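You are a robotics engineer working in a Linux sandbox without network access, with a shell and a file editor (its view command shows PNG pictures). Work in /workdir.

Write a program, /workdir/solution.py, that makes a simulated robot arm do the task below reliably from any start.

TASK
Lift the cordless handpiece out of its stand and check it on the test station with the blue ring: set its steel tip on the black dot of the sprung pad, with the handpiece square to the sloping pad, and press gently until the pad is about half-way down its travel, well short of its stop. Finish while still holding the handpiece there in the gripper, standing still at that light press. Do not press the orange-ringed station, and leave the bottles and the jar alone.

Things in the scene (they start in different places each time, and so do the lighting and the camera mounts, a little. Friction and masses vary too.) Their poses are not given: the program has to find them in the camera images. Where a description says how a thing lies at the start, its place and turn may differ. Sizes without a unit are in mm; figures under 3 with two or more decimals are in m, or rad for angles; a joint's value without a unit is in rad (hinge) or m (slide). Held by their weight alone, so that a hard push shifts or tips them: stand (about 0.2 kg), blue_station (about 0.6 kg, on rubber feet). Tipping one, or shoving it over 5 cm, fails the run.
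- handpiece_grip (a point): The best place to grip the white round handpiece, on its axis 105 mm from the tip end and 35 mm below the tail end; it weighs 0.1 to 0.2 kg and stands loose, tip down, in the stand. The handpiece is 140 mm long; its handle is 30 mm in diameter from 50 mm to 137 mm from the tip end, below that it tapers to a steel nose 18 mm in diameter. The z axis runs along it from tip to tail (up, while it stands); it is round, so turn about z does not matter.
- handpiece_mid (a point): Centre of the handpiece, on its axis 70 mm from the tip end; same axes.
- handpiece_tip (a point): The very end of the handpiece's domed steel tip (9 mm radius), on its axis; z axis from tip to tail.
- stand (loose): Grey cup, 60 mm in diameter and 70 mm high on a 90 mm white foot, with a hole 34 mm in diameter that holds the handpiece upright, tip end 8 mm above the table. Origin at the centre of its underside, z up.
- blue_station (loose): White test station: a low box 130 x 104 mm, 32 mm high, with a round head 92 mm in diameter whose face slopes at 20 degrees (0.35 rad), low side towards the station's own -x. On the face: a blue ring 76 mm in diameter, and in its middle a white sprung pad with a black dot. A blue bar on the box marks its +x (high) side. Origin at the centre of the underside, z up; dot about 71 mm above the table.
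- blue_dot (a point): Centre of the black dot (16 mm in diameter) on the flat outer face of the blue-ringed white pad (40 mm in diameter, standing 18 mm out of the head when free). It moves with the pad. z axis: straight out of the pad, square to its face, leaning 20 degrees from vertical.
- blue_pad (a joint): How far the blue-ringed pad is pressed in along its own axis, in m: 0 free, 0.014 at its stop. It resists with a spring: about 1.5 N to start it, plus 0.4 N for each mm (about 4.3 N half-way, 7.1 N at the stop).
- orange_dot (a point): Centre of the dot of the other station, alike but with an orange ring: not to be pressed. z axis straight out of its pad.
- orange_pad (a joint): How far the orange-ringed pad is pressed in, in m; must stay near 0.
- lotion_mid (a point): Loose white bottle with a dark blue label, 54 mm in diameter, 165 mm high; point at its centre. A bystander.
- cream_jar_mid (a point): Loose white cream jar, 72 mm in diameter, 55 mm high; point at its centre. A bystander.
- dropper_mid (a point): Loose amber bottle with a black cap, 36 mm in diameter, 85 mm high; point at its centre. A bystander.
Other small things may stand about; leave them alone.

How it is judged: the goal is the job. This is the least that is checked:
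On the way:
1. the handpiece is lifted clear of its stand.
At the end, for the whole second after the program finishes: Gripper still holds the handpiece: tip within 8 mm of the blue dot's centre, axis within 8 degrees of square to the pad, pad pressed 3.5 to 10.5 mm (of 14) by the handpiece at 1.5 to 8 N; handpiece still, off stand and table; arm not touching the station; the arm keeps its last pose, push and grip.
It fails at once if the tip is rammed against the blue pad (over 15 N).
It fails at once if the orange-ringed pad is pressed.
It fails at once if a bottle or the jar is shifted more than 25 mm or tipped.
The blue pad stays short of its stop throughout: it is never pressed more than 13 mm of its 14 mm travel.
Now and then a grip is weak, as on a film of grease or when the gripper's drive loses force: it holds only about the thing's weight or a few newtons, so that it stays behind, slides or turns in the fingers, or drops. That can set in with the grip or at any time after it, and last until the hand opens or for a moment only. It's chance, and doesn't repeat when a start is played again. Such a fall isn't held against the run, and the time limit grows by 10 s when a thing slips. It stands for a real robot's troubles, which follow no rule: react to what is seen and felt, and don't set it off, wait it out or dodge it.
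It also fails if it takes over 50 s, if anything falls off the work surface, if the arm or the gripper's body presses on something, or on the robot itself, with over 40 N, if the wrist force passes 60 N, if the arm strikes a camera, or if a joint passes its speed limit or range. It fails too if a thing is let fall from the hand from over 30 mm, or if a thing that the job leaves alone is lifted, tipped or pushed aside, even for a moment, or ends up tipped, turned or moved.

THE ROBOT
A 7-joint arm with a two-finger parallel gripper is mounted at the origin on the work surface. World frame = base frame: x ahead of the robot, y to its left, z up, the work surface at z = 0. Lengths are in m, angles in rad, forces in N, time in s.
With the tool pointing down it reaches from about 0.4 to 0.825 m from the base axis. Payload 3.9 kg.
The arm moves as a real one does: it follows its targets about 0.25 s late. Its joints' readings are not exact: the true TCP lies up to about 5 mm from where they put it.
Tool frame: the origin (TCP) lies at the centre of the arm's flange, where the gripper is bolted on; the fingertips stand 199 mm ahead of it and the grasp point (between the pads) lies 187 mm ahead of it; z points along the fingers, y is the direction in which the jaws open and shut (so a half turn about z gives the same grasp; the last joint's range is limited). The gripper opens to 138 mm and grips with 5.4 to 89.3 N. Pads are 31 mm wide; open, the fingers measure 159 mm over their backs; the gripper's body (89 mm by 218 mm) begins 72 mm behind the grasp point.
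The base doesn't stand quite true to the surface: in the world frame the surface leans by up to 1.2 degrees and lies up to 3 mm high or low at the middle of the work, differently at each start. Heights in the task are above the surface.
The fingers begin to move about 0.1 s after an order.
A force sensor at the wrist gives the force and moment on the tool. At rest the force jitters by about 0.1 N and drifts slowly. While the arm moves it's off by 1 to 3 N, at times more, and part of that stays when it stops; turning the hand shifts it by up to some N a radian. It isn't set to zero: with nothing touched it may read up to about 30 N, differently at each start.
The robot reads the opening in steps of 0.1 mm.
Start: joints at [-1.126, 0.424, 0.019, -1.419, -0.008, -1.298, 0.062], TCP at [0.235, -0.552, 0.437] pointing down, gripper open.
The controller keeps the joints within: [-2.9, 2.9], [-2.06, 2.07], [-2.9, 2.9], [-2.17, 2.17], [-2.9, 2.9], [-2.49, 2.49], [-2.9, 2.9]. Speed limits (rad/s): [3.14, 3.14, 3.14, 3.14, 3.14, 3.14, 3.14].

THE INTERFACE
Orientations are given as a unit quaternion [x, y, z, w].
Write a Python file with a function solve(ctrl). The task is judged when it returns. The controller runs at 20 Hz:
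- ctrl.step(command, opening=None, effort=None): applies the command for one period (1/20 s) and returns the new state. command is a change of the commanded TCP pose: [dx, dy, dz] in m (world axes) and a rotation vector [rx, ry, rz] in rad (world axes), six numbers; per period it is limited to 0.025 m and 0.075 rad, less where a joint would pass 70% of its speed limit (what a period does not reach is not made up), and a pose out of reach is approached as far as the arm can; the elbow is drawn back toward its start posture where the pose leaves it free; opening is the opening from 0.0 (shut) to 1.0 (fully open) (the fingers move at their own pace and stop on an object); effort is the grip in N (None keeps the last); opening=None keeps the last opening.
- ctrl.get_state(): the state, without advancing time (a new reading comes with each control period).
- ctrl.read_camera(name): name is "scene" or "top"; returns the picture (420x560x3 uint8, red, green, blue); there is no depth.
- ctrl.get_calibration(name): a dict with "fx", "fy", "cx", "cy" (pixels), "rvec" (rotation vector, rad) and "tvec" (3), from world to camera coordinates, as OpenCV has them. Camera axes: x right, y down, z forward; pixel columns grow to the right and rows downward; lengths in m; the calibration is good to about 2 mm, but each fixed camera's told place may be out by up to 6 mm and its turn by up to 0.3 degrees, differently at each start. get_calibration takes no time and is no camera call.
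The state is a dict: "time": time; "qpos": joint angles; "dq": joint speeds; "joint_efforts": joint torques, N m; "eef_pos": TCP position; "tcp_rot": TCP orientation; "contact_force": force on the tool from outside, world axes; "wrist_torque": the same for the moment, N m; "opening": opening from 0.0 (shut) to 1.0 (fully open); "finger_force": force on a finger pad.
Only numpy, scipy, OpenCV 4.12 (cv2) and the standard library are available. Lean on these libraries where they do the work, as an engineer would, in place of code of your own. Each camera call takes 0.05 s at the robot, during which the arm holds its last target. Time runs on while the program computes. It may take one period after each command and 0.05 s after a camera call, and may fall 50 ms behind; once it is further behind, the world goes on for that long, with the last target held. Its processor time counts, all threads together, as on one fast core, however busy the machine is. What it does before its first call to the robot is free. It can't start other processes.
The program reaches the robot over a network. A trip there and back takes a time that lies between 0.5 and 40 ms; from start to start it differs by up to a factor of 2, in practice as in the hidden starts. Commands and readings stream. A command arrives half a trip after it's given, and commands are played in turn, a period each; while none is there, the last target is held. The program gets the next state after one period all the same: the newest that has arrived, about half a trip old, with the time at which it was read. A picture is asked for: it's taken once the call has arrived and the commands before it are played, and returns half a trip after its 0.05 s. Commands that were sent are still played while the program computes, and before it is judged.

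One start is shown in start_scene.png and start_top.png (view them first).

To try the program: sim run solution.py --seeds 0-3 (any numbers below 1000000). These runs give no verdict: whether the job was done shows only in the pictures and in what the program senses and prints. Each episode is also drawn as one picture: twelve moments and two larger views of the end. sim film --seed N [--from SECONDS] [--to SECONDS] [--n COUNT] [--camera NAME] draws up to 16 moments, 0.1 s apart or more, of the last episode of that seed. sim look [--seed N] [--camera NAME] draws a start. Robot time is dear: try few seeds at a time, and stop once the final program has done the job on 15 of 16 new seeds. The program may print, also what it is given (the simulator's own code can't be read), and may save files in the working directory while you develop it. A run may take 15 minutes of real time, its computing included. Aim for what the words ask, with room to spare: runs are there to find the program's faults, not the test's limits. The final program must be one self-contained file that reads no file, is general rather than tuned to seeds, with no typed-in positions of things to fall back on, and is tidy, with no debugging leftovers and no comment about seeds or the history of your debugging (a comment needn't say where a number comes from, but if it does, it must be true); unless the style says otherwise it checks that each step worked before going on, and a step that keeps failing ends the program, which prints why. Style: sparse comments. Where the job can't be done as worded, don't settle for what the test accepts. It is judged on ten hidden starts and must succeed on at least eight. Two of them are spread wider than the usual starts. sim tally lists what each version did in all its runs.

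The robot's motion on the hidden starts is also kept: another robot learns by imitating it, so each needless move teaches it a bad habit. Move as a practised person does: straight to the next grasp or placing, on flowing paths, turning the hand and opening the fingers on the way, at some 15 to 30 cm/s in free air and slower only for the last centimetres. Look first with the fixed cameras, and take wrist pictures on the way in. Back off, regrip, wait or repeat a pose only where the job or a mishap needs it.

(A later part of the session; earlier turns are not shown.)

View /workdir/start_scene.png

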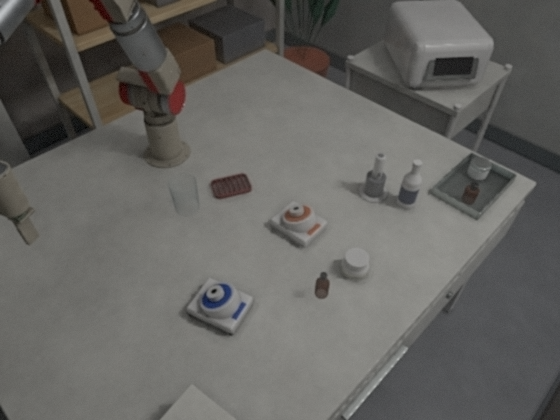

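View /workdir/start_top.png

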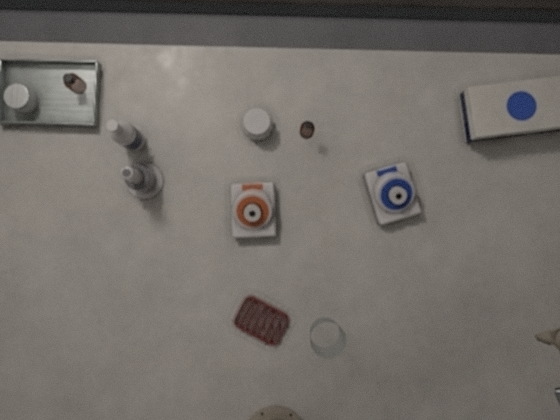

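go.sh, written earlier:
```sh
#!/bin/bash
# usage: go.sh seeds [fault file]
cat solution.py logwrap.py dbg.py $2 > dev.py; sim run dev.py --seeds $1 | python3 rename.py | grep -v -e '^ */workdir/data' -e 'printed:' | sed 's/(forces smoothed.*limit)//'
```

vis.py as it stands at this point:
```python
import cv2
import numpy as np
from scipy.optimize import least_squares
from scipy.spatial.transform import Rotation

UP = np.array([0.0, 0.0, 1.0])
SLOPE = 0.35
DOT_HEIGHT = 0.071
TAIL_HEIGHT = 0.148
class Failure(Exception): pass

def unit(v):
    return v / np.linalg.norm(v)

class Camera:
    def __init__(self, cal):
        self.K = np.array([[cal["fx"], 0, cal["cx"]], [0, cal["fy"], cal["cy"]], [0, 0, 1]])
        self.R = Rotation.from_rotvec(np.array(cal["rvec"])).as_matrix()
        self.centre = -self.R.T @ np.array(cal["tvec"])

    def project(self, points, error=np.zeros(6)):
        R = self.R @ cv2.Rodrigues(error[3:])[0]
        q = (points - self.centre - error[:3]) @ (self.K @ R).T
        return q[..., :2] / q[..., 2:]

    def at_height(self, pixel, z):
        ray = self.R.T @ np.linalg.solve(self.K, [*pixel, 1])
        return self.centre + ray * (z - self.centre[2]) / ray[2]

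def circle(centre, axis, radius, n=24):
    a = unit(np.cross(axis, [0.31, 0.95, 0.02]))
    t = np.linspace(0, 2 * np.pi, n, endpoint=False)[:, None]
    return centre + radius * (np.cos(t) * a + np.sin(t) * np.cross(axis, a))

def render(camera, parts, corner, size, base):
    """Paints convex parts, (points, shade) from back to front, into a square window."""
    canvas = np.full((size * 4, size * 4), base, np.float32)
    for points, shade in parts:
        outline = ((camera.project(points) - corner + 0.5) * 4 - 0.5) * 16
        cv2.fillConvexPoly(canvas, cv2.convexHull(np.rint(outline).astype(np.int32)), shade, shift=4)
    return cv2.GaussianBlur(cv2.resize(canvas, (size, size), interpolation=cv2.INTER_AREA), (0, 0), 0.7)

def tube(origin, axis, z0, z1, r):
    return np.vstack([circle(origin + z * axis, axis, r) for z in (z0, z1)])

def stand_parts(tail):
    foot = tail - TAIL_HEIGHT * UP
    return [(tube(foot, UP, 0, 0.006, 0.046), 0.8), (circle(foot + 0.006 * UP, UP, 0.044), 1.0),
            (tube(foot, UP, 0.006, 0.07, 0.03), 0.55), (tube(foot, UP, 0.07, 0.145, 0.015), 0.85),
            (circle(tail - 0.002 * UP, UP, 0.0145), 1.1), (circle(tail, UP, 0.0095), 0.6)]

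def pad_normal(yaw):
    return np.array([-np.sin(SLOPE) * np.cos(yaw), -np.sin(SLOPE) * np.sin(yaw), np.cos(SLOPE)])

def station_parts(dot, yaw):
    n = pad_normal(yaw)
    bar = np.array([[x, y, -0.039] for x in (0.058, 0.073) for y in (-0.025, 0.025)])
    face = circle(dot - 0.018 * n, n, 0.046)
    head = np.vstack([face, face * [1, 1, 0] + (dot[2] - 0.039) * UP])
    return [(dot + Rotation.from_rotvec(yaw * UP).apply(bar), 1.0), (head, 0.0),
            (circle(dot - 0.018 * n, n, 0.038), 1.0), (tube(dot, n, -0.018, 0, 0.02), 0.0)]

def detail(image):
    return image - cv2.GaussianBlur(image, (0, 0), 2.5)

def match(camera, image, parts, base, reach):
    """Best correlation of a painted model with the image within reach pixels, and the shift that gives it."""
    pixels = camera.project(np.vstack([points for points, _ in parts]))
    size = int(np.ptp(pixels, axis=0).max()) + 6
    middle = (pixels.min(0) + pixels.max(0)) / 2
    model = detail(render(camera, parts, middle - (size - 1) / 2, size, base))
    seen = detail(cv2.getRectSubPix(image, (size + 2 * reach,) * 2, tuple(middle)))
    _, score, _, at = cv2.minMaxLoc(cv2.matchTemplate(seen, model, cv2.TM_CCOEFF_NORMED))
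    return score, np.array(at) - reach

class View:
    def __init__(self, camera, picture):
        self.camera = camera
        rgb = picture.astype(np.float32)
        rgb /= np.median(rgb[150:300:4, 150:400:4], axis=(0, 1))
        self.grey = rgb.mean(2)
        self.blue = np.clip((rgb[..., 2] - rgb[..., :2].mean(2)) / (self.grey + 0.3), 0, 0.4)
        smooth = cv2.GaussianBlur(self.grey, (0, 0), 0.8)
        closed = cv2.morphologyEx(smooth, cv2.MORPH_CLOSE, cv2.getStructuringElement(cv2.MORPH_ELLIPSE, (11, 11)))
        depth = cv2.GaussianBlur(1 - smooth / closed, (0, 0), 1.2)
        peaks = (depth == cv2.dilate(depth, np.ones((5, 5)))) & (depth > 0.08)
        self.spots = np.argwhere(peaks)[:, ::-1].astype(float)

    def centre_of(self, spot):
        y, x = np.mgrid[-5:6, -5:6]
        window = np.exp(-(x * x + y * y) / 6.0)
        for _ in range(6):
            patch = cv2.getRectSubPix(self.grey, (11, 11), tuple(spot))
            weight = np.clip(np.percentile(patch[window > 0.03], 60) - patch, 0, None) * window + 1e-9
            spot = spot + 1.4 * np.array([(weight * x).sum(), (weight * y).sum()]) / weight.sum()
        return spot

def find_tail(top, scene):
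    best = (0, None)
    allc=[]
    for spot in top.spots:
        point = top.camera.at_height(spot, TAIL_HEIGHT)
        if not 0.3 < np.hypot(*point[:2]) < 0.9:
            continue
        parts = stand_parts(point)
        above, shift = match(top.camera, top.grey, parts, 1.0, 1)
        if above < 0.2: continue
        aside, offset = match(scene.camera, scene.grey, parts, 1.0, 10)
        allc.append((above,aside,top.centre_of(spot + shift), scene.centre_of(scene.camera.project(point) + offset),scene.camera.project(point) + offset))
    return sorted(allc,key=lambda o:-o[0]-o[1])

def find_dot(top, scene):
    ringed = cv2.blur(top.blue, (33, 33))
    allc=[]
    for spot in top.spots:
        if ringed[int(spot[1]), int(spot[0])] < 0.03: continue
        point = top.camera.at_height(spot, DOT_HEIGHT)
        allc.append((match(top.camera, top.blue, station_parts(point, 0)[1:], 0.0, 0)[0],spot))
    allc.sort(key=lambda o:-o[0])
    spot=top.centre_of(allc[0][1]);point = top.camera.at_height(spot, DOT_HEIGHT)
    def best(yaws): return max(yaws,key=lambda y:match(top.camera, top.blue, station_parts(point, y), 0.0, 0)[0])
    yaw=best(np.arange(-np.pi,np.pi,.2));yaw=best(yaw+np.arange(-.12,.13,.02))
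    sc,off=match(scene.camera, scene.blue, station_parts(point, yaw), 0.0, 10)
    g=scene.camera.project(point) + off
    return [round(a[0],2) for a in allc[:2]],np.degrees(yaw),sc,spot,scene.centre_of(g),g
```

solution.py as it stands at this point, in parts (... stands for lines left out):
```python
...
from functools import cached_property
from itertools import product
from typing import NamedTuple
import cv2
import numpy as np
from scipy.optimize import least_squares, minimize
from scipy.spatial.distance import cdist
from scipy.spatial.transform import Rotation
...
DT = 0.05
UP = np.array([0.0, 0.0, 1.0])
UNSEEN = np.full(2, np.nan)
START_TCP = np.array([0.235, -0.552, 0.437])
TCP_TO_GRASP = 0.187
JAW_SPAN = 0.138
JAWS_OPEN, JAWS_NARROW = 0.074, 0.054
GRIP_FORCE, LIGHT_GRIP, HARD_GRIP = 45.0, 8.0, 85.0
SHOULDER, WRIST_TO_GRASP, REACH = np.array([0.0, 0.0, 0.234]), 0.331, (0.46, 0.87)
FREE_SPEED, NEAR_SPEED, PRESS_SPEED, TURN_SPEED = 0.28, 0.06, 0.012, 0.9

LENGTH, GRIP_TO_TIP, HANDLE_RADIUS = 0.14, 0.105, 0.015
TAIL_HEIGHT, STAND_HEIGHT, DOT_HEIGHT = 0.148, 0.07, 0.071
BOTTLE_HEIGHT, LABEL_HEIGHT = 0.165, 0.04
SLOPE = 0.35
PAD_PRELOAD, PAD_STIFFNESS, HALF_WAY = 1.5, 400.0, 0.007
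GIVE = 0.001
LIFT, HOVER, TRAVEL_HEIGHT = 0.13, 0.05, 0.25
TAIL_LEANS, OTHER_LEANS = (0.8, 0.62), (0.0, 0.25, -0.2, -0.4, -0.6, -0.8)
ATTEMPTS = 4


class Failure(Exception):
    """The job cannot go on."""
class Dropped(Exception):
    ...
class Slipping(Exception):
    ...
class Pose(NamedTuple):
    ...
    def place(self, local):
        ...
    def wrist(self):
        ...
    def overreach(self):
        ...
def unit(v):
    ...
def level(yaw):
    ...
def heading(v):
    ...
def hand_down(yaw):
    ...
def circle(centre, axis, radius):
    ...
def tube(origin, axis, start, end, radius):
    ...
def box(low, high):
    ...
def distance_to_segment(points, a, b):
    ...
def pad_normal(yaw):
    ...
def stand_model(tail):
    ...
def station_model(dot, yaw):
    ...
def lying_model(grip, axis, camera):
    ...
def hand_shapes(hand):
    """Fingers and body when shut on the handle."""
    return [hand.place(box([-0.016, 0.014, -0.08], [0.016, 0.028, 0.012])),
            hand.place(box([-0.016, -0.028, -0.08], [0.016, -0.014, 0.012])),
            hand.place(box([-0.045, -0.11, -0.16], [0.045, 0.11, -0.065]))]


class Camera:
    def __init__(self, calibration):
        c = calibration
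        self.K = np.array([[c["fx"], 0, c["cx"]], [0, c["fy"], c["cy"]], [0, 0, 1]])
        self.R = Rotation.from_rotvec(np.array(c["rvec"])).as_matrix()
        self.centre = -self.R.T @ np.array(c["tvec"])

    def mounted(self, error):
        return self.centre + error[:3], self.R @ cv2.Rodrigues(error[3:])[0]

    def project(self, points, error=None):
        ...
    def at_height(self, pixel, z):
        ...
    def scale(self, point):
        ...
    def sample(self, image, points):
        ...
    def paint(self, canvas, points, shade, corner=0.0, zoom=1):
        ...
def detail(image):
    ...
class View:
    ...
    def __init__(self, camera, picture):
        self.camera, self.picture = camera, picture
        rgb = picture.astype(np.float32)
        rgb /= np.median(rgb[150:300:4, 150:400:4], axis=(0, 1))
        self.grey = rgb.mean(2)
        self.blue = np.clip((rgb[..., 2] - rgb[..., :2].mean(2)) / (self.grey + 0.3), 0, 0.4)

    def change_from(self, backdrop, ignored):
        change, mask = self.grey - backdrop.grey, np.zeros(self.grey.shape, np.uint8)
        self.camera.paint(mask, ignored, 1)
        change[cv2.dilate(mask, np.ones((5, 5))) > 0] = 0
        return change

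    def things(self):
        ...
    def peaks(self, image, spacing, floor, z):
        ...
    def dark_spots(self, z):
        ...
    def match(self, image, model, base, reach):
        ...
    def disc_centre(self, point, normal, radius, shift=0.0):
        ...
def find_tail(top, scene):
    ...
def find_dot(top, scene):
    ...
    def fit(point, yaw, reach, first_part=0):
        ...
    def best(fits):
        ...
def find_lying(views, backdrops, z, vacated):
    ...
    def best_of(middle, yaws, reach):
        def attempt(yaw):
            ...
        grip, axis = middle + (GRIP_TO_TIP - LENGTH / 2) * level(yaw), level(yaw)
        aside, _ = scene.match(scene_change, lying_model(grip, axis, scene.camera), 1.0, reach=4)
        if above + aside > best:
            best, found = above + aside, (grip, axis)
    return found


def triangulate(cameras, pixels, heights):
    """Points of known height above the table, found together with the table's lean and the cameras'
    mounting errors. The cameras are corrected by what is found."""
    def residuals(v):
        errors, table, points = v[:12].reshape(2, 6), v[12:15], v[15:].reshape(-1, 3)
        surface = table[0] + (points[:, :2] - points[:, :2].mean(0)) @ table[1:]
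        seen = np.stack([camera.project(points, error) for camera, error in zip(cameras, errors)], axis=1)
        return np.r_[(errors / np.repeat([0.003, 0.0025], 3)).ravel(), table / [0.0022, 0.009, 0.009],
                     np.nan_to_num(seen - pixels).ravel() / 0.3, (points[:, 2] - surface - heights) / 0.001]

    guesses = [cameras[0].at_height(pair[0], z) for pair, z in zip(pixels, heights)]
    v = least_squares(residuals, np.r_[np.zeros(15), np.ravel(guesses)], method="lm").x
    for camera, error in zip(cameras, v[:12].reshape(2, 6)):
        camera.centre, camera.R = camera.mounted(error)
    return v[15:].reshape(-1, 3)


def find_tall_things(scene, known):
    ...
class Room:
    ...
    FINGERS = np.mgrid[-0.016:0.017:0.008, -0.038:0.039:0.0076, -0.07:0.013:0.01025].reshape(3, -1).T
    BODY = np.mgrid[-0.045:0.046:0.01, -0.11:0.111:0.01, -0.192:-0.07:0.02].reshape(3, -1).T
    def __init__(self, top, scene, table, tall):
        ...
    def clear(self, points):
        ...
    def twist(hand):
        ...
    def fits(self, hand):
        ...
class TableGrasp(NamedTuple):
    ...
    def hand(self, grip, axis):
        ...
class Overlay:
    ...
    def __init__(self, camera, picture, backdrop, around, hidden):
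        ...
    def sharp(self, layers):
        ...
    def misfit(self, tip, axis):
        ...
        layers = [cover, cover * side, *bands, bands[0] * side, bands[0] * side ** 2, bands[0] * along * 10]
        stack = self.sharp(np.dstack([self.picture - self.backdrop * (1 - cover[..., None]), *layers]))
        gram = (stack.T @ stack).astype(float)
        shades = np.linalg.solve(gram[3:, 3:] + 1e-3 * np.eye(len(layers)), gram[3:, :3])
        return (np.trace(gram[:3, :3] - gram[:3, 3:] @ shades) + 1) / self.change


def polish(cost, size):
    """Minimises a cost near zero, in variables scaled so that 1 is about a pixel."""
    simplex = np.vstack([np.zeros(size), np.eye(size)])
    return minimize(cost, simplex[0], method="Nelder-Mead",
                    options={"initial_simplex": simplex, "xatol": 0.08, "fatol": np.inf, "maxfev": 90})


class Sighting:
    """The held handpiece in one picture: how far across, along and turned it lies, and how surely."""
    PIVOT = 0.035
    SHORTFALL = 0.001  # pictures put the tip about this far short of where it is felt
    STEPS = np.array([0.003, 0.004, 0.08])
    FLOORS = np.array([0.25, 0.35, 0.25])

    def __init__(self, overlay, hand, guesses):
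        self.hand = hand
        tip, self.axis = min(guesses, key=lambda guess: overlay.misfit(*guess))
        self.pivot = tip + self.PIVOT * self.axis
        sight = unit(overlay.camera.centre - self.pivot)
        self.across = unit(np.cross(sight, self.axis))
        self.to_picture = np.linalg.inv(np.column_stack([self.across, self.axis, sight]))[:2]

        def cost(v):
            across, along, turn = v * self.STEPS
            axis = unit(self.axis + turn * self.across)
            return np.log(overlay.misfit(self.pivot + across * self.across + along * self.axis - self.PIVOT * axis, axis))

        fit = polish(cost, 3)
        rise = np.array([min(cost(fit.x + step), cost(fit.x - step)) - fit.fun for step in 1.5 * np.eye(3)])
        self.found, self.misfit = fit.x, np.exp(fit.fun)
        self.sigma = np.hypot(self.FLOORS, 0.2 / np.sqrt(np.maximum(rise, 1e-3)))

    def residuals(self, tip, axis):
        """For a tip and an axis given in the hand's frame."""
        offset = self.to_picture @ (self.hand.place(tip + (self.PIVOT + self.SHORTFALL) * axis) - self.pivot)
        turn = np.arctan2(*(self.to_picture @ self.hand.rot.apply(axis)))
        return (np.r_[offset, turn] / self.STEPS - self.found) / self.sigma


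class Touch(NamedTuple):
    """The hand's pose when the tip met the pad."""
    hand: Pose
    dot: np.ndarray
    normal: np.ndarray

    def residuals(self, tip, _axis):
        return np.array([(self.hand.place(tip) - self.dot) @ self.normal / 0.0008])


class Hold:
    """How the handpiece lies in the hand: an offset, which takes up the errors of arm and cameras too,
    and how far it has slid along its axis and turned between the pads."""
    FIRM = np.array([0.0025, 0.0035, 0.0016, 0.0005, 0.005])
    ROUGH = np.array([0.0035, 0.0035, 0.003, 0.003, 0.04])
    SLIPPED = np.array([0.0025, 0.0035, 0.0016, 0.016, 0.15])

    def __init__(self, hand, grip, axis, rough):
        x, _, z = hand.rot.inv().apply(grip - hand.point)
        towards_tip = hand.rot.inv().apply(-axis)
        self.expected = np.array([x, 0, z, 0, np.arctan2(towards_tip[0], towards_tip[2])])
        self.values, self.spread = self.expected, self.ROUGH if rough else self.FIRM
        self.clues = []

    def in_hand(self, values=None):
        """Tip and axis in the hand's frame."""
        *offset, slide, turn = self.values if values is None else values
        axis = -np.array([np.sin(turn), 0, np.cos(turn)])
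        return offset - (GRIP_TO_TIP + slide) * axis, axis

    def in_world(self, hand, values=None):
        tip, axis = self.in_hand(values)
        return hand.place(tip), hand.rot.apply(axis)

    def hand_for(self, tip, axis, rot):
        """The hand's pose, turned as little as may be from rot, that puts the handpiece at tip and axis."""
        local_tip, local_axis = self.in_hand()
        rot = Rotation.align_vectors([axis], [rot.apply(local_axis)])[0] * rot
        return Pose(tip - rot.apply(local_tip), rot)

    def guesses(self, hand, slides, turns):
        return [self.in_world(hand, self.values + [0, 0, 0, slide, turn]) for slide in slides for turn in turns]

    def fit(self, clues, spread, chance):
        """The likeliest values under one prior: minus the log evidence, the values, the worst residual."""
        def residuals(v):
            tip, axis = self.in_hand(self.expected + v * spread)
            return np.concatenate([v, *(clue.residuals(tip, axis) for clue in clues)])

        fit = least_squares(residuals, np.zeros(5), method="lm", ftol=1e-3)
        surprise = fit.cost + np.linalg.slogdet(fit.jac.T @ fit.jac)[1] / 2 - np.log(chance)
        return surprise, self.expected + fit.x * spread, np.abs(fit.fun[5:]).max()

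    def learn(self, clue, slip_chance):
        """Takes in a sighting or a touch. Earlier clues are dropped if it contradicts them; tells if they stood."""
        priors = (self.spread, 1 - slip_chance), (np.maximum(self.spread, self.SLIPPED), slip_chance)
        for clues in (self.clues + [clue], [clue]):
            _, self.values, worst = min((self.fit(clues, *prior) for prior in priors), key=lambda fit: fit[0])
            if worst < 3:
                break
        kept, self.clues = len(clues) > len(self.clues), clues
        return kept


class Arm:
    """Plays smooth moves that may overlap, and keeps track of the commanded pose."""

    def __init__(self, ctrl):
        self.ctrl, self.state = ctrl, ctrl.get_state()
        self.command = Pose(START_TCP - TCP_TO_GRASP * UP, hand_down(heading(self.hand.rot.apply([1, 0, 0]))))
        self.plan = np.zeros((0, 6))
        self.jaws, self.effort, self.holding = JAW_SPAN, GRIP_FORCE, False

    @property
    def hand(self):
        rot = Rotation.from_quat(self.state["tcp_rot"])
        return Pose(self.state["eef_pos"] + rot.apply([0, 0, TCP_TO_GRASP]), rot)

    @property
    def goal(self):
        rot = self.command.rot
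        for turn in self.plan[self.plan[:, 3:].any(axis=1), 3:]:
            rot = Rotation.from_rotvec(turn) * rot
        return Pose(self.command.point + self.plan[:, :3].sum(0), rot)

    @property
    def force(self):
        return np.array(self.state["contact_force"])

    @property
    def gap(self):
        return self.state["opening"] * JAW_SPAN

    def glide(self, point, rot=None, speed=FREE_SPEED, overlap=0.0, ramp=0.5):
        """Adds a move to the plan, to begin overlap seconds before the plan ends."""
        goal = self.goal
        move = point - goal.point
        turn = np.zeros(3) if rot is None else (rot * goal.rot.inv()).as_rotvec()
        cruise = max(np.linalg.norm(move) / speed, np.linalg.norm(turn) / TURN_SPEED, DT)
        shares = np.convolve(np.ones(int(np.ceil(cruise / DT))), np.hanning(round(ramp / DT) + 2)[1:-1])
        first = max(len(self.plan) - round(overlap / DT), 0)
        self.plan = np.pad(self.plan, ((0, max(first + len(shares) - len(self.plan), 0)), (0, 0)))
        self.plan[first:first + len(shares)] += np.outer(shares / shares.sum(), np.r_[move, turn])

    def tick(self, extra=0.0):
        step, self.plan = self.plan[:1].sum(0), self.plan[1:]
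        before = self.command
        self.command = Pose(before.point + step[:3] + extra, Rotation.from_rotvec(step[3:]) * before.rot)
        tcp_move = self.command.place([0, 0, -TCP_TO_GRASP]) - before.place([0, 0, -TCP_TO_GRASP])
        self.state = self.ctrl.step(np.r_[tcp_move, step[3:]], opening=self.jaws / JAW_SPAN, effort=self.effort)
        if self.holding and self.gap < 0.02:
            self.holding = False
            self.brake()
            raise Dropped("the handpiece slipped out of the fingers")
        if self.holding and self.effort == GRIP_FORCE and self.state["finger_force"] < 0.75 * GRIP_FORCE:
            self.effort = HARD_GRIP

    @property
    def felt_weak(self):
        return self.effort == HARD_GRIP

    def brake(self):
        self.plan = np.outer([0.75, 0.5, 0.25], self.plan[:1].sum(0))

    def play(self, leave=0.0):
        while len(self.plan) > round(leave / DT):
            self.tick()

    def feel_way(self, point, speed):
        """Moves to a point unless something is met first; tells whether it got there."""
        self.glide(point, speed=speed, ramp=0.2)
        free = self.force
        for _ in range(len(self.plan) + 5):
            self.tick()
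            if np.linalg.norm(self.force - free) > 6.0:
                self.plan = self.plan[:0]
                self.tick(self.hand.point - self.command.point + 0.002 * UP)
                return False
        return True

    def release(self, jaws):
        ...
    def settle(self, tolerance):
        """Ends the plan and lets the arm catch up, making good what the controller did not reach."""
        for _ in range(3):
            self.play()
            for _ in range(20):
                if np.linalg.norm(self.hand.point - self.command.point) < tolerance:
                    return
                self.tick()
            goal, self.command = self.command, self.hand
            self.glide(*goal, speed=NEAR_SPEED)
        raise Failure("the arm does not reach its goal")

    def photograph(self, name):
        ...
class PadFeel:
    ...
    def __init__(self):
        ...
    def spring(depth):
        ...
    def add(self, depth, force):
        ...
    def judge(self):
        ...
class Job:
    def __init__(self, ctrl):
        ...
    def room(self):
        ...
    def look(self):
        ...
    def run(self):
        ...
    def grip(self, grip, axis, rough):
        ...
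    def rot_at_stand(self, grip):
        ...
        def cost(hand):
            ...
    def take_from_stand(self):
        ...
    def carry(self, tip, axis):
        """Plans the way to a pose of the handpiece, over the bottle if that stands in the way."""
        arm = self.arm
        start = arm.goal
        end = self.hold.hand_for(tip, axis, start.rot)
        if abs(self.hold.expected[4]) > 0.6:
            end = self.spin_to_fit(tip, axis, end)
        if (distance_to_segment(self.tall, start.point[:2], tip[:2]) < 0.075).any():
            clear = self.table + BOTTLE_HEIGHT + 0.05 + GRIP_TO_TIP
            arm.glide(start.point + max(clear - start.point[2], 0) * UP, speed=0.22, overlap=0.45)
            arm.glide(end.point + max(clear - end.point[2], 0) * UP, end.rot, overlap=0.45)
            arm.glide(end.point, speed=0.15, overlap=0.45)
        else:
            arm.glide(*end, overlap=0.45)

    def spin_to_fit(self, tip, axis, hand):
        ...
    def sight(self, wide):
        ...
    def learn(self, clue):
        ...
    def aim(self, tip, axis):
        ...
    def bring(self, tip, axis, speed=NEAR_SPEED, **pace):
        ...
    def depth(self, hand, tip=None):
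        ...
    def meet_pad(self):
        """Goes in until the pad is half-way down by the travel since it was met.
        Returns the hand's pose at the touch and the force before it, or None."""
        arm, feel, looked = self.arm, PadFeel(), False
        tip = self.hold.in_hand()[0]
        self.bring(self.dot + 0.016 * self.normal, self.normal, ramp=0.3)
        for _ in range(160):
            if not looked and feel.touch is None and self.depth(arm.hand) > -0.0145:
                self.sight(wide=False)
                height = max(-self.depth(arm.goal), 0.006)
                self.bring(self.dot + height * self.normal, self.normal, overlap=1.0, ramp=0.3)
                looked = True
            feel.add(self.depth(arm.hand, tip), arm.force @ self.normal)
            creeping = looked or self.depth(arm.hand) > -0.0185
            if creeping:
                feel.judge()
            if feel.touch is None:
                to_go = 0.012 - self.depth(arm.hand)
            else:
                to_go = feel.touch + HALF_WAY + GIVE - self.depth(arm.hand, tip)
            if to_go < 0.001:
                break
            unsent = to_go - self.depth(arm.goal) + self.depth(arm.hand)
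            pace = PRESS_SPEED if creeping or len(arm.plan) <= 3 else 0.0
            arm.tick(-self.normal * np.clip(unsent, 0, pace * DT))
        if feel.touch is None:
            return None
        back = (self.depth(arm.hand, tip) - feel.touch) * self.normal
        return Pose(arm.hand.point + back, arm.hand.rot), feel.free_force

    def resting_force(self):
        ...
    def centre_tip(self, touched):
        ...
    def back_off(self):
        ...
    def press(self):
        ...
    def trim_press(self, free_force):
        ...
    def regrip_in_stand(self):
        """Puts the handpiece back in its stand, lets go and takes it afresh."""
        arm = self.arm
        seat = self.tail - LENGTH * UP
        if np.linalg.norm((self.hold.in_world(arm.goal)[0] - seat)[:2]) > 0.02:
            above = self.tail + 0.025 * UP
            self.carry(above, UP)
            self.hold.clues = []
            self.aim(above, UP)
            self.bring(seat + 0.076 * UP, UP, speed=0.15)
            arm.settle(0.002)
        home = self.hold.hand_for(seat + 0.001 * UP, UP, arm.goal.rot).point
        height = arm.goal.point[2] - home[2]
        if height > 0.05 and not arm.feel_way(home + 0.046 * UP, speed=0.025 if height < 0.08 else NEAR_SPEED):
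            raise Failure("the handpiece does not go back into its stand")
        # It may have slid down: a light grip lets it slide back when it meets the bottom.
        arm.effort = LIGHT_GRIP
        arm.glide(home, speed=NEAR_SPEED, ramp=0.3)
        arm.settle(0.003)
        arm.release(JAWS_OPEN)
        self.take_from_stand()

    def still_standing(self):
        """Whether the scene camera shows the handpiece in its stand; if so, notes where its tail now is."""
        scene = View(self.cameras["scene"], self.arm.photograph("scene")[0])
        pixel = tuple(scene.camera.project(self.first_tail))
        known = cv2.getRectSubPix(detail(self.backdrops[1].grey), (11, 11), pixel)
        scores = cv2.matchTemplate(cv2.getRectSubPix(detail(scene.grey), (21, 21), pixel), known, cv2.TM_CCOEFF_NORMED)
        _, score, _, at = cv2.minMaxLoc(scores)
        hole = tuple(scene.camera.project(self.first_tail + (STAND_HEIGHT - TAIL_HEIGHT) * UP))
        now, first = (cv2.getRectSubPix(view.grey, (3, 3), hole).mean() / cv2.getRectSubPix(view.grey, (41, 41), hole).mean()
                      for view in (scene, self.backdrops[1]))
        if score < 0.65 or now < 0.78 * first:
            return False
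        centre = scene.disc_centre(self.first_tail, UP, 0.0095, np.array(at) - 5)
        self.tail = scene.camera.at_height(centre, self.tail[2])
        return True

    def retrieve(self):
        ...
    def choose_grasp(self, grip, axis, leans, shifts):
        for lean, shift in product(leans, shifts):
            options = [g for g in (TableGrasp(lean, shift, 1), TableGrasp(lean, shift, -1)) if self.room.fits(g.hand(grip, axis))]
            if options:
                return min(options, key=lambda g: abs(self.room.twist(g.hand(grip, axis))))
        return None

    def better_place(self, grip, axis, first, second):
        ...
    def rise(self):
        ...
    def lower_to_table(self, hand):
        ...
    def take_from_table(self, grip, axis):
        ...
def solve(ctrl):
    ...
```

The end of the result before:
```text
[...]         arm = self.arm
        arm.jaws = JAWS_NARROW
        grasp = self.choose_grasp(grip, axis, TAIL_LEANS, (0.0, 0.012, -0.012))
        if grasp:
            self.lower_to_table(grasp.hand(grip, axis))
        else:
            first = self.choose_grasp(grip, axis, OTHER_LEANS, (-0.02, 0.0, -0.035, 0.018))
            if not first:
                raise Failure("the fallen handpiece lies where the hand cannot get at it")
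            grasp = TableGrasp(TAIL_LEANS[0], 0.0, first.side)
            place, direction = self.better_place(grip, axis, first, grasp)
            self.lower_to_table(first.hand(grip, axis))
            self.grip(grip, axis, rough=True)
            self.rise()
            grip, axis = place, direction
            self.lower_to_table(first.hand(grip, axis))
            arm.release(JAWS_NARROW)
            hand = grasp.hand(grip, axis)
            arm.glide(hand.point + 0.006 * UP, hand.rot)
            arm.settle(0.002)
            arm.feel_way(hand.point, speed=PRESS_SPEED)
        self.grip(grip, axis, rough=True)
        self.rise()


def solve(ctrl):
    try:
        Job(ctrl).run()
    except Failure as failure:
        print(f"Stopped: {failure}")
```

```bash
cd /workdir; python3 - <<'E'
s=open('solution.py').read()
def rep(a,b,n=1):
    global s
    assert s.count(a)>=1,a
    s=s.replace(a,b,n)
def between(a,b,new):
    global s
    i=s.index(a);j=s.index(b,i);s=s[:i]+new+s[j:]
rep('GIVE = 0.001\n','GIVE = 0.001  # extra travel, for the give in arm and grip\nPRESS_LIMIT = 5.2\n')
rep('''            if to_go < 0.001:
                break
            unsent = to_go - self.depth(arm.goal) + self.depth(arm.hand)
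''','''            ahead = self.depth(arm.goal) - self.depth(arm.hand)
            if to_go < 0.001:
                break
            if feel.touch is not None and feel.forces[-1] - feel.free_force > PRESS_LIMIT:
                arm.tick(ahead * self.normal)
                break
''')
rep('np.clip(unsent, 0, pace * DT)','np.clip(to_go - ahead, 0, pace * DT)')
between('def polish(','class Sighting','')
rep('''            return np.log(overlay.misfit(self.pivot + across * self.across + along * self.axis - self.PIVOT * axis, axis))

        fit = polish(cost, 3)
''','''            pivot = self.pivot + across * self.across + along * self.axis
            return np.log(overlay.misfit(pivot - self.PIVOT * axis, axis))

        options = {"initial_simplex": np.eye(4, 3, -1), "xatol": 0.08, "fatol": np.inf, "maxfev": 90}
        fit = minimize(cost, np.zeros(3), method="Nelder-Mead", options=options)
''')
between('    def play(self','    def feel_way','')
rep('''            self.play()
''','''            while len(self.plan):
                self.tick()
''')
between('''    @property
    def felt_weak''','    def brake','')
rep('''    def glide(self''','''    @property
    def felt_weak(self):
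        return self.effort == HARD_GRIP

    def glide(self''')
rep('''    def __init__(self, calibration):
        c = calibration
        self.K = np.array([[c["fx"], 0, c["cx"]], [0, c["fy"], c["cy"]], [0, 0, 1]])
        self.R = Rotation.from_rotvec(np.array(c["rvec"])).as_matrix()
        self.centre = -self.R.T @ np.array(c["tvec"])''','''    def __init__(self, cal):
        self.K = np.array([[cal["fx"], 0, cal["cx"]], [0, cal["fy"], cal["cy"]], [0, 0, 1]])
        self.R = Rotation.from_rotvec(np.array(cal["rvec"])).as_matrix()
        self.centre = -self.R.T @ np.array(cal["tvec"])''')
rep('''        if abs(self.hold.expected[4]) > 0.6:''','''        if abs(self.hold.slant) > 0.6:''')
rep('''        self.expected = np.array([x, 0, z, 0, np.arctan2(towards_tip[0], towards_tip[2])])''','''        self.slant = np.arctan2(towards_tip[0], towards_tip[2])
        self.expected = np.array([x, 0, z, 0, self.slant])''')
rep('''        now, first = (cv2.getRectSubPix(view.grey, (3, 3), hole).mean() / cv2.getRectSubPix(view.grey, (41, 41), hole).mean()
                      for view in (scene, self.backdrops[1]))
        if score < 0.65 or now < 0.78 * first:''','''        if score < 0.65 or scene.brightness(hole) < 0.78 * self.backdrops[1].brightness(hole):''')
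rep('''    def change_from(self''','''    def brightness(self, pixel):
        """Relative to the surroundings."""
        spot, around = (cv2.getRectSubPix(self.grey, (size, size), pixel).mean() for size in (3, 41))
        return spot / around

    def change_from(self''')
rep('''            options = [g for g in (TableGrasp(lean, shift, 1), TableGrasp(lean, shift, -1)) if self.room.fits(g.hand(grip, axis))]
''','''            options = [TableGrasp(lean, shift, side) for side in (1, -1)]
            options = [g for g in options if self.room.fits(g.hand(grip, axis))]
''')
rep('''            self.aim(above, UP)
''','''            self.aim(above, UP)
''')
rep('''def triangulate(''','''def triangulate(''')
open('solution.py','w').write(s)
E
awk 'length>120{print NR": "length}' solution.py; (cat f_base.py; echo 'FAULT=lambda h:(1.15+(h%6)*.1,6,.034,False)') > f4.py; ./go.sh 6,8,31,32 f4.py
```

```text
seed 6: ran (37.85 s, 4.16 s of it while the program computed)
  peaks : {'wrist_N': 5.92, 'joint_speed': 0.69}
    tail [ 564.2 -130.4  148.1] dot [622.6 179.2  71.5] yaw -10
       slant 0 yaw 0
       fault (1.65, 6, 0.034, False)
       t 4.2 grip gap 29.3 ff 44.7
    6.4 s: the handpiece slipped out of the fingers
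       feel_way True
       t 22.9 at table [513.5 678.2  25.4] [514.2 677.9  25.8] [ 1.4  1.1 -0.3 -1.2 -0.7 -0.8  1.8]
    23.4 s: the fingers stopped at 0 mm, not on the handle
    Stopped: the fallen handpiece is not seen lying still
    end time 35.35
seed 8: ran (36.63 s, 1.47 s of it while the program computed)
  peaks : {'wrist_N': 6.17, 'joint_speed': 0.52}
    tail [505.5 301.9 145.2] dot [ 597.8 -313.5   72.1] yaw -7
       slant 0 yaw 0
       fault (1.5499999999999998, 6, 0.034, False)
       t 5.6 grip gap 29.3 ff 44.6
    7.6 s: the handpiece slipped out of the fingers
       relay [ 396.7 -105.1   14.1] [-8.1 -5.9  0. ] (TableGrasp(lean=0.0, shift=-0.035, side=-1), TableGrasp(lean=0.8, shift=0.0, side=-1)) -> [ 426.7 -135.1   14.1] [-3.3 -9.4  0. ]
       feel_way True
       t 18.3 at table [424.3 -84.3  17.5] [424.9 -84.5  17.1] [-0.1  0.4 -0.  -2.1  0.  -0.6 -0.8]
       t 18.6 grip gap 29.3 ff 45.0
       feel_way True
       t 23.9 at table [ 438.5 -102.    17.8] [ 438.4 -102.1   17.1] [-0.1  0.5 -0.1 -2.1  0.1 -0.6 -1.4]
       feel_way True
       t 27.3 grip gap 29.2 ff 45.0
       sighting misfit 0.39 sigma*10 [3.6 5.5 3.8]    hold [-5.3  2.3  9.2  2.5 43.5] 1 True
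       sighting misfit 0.36 sigma*10 [3.5 5.5 3.9]    hold [-5.1  2.5  9.3  2.7 43.2] 2 True
       t 33.8 touch 0.6    hold [-5.2  3.   9.   2.4 43.2] 3 True
    Holding the pad down with 4.1 N
    end time 34.12
seed 31: ran (13.52 s, 1.35 s of it while the program computed)
  peaks : {'wrist_N': 5.14, 'joint_speed': 0.27}
    tail [ 617.7 -176.7  148.8] dot [569.3  -0.8  72.2] yaw -18
       slant 0 yaw 0
       fault (1.25, 6, 0.034, False)
       t 4.2 grip gap 29.3 ff 44.5
    6.0 s: the handpiece slipped out of the fingers
    Stopped: the fallen handpiece lies where the hand cannot get at it
    end time 11.03
seed 32: ran (30.98 s, 1.41 s of it while the program computed)
  peaks : {'wrist_N': 5.73, 'joint_speed': 0.43}
    tail [523.4 236.9 147.6] dot [ 632.9 -167.    71.3] yaw 10
       slant 0 yaw 0
       fault (1.25, 6, 0.034, False)
       t 5.4 grip gap 29.2 ff 44.9
    7.1 s: the handpiece slipped out of the fingers
       relay [317.9 249.   15. ] [-8.3 -5.6  0. ] (TableGrasp(lean=0.0, shift=-0.035, side=-1), TableGrasp(lean=0.8, shift=0.0, side=-1)) -> [347.9 279.   15. ] [-8.3  5.6  0. ]
       feel_way True
       t 18.9 at table [346.8 268.7  18.5] [346.8 268.8  18. ] [ 0.7  0.4  0.  -2.1 -0.  -0.6  0.2]
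       t 19.2 grip gap 29.3 ff 44.9
       feel_way True
       t 25.2 at table [377.  259.3  18.6] [376.8 259.3  18. ] [ 0.8  0.5 -0.1 -2.   0.1 -0.6  1.2]
       feel_way True
       t 28.5 grip gap 28.9 ff 45.0
    Stopped: no room for the hand as it now holds the handpiece
    end time 28.48
seed 6 drawn, picture: /workdir/pics/film_112_6.png
seed 8 drawn, picture: /workdir/pics/film_112_8.png
seed 31 drawn, picture: /workdir/pics/film_112_31.png
seed 32 drawn, picture: /workdir/pics/film_112_32.png
4 run
```

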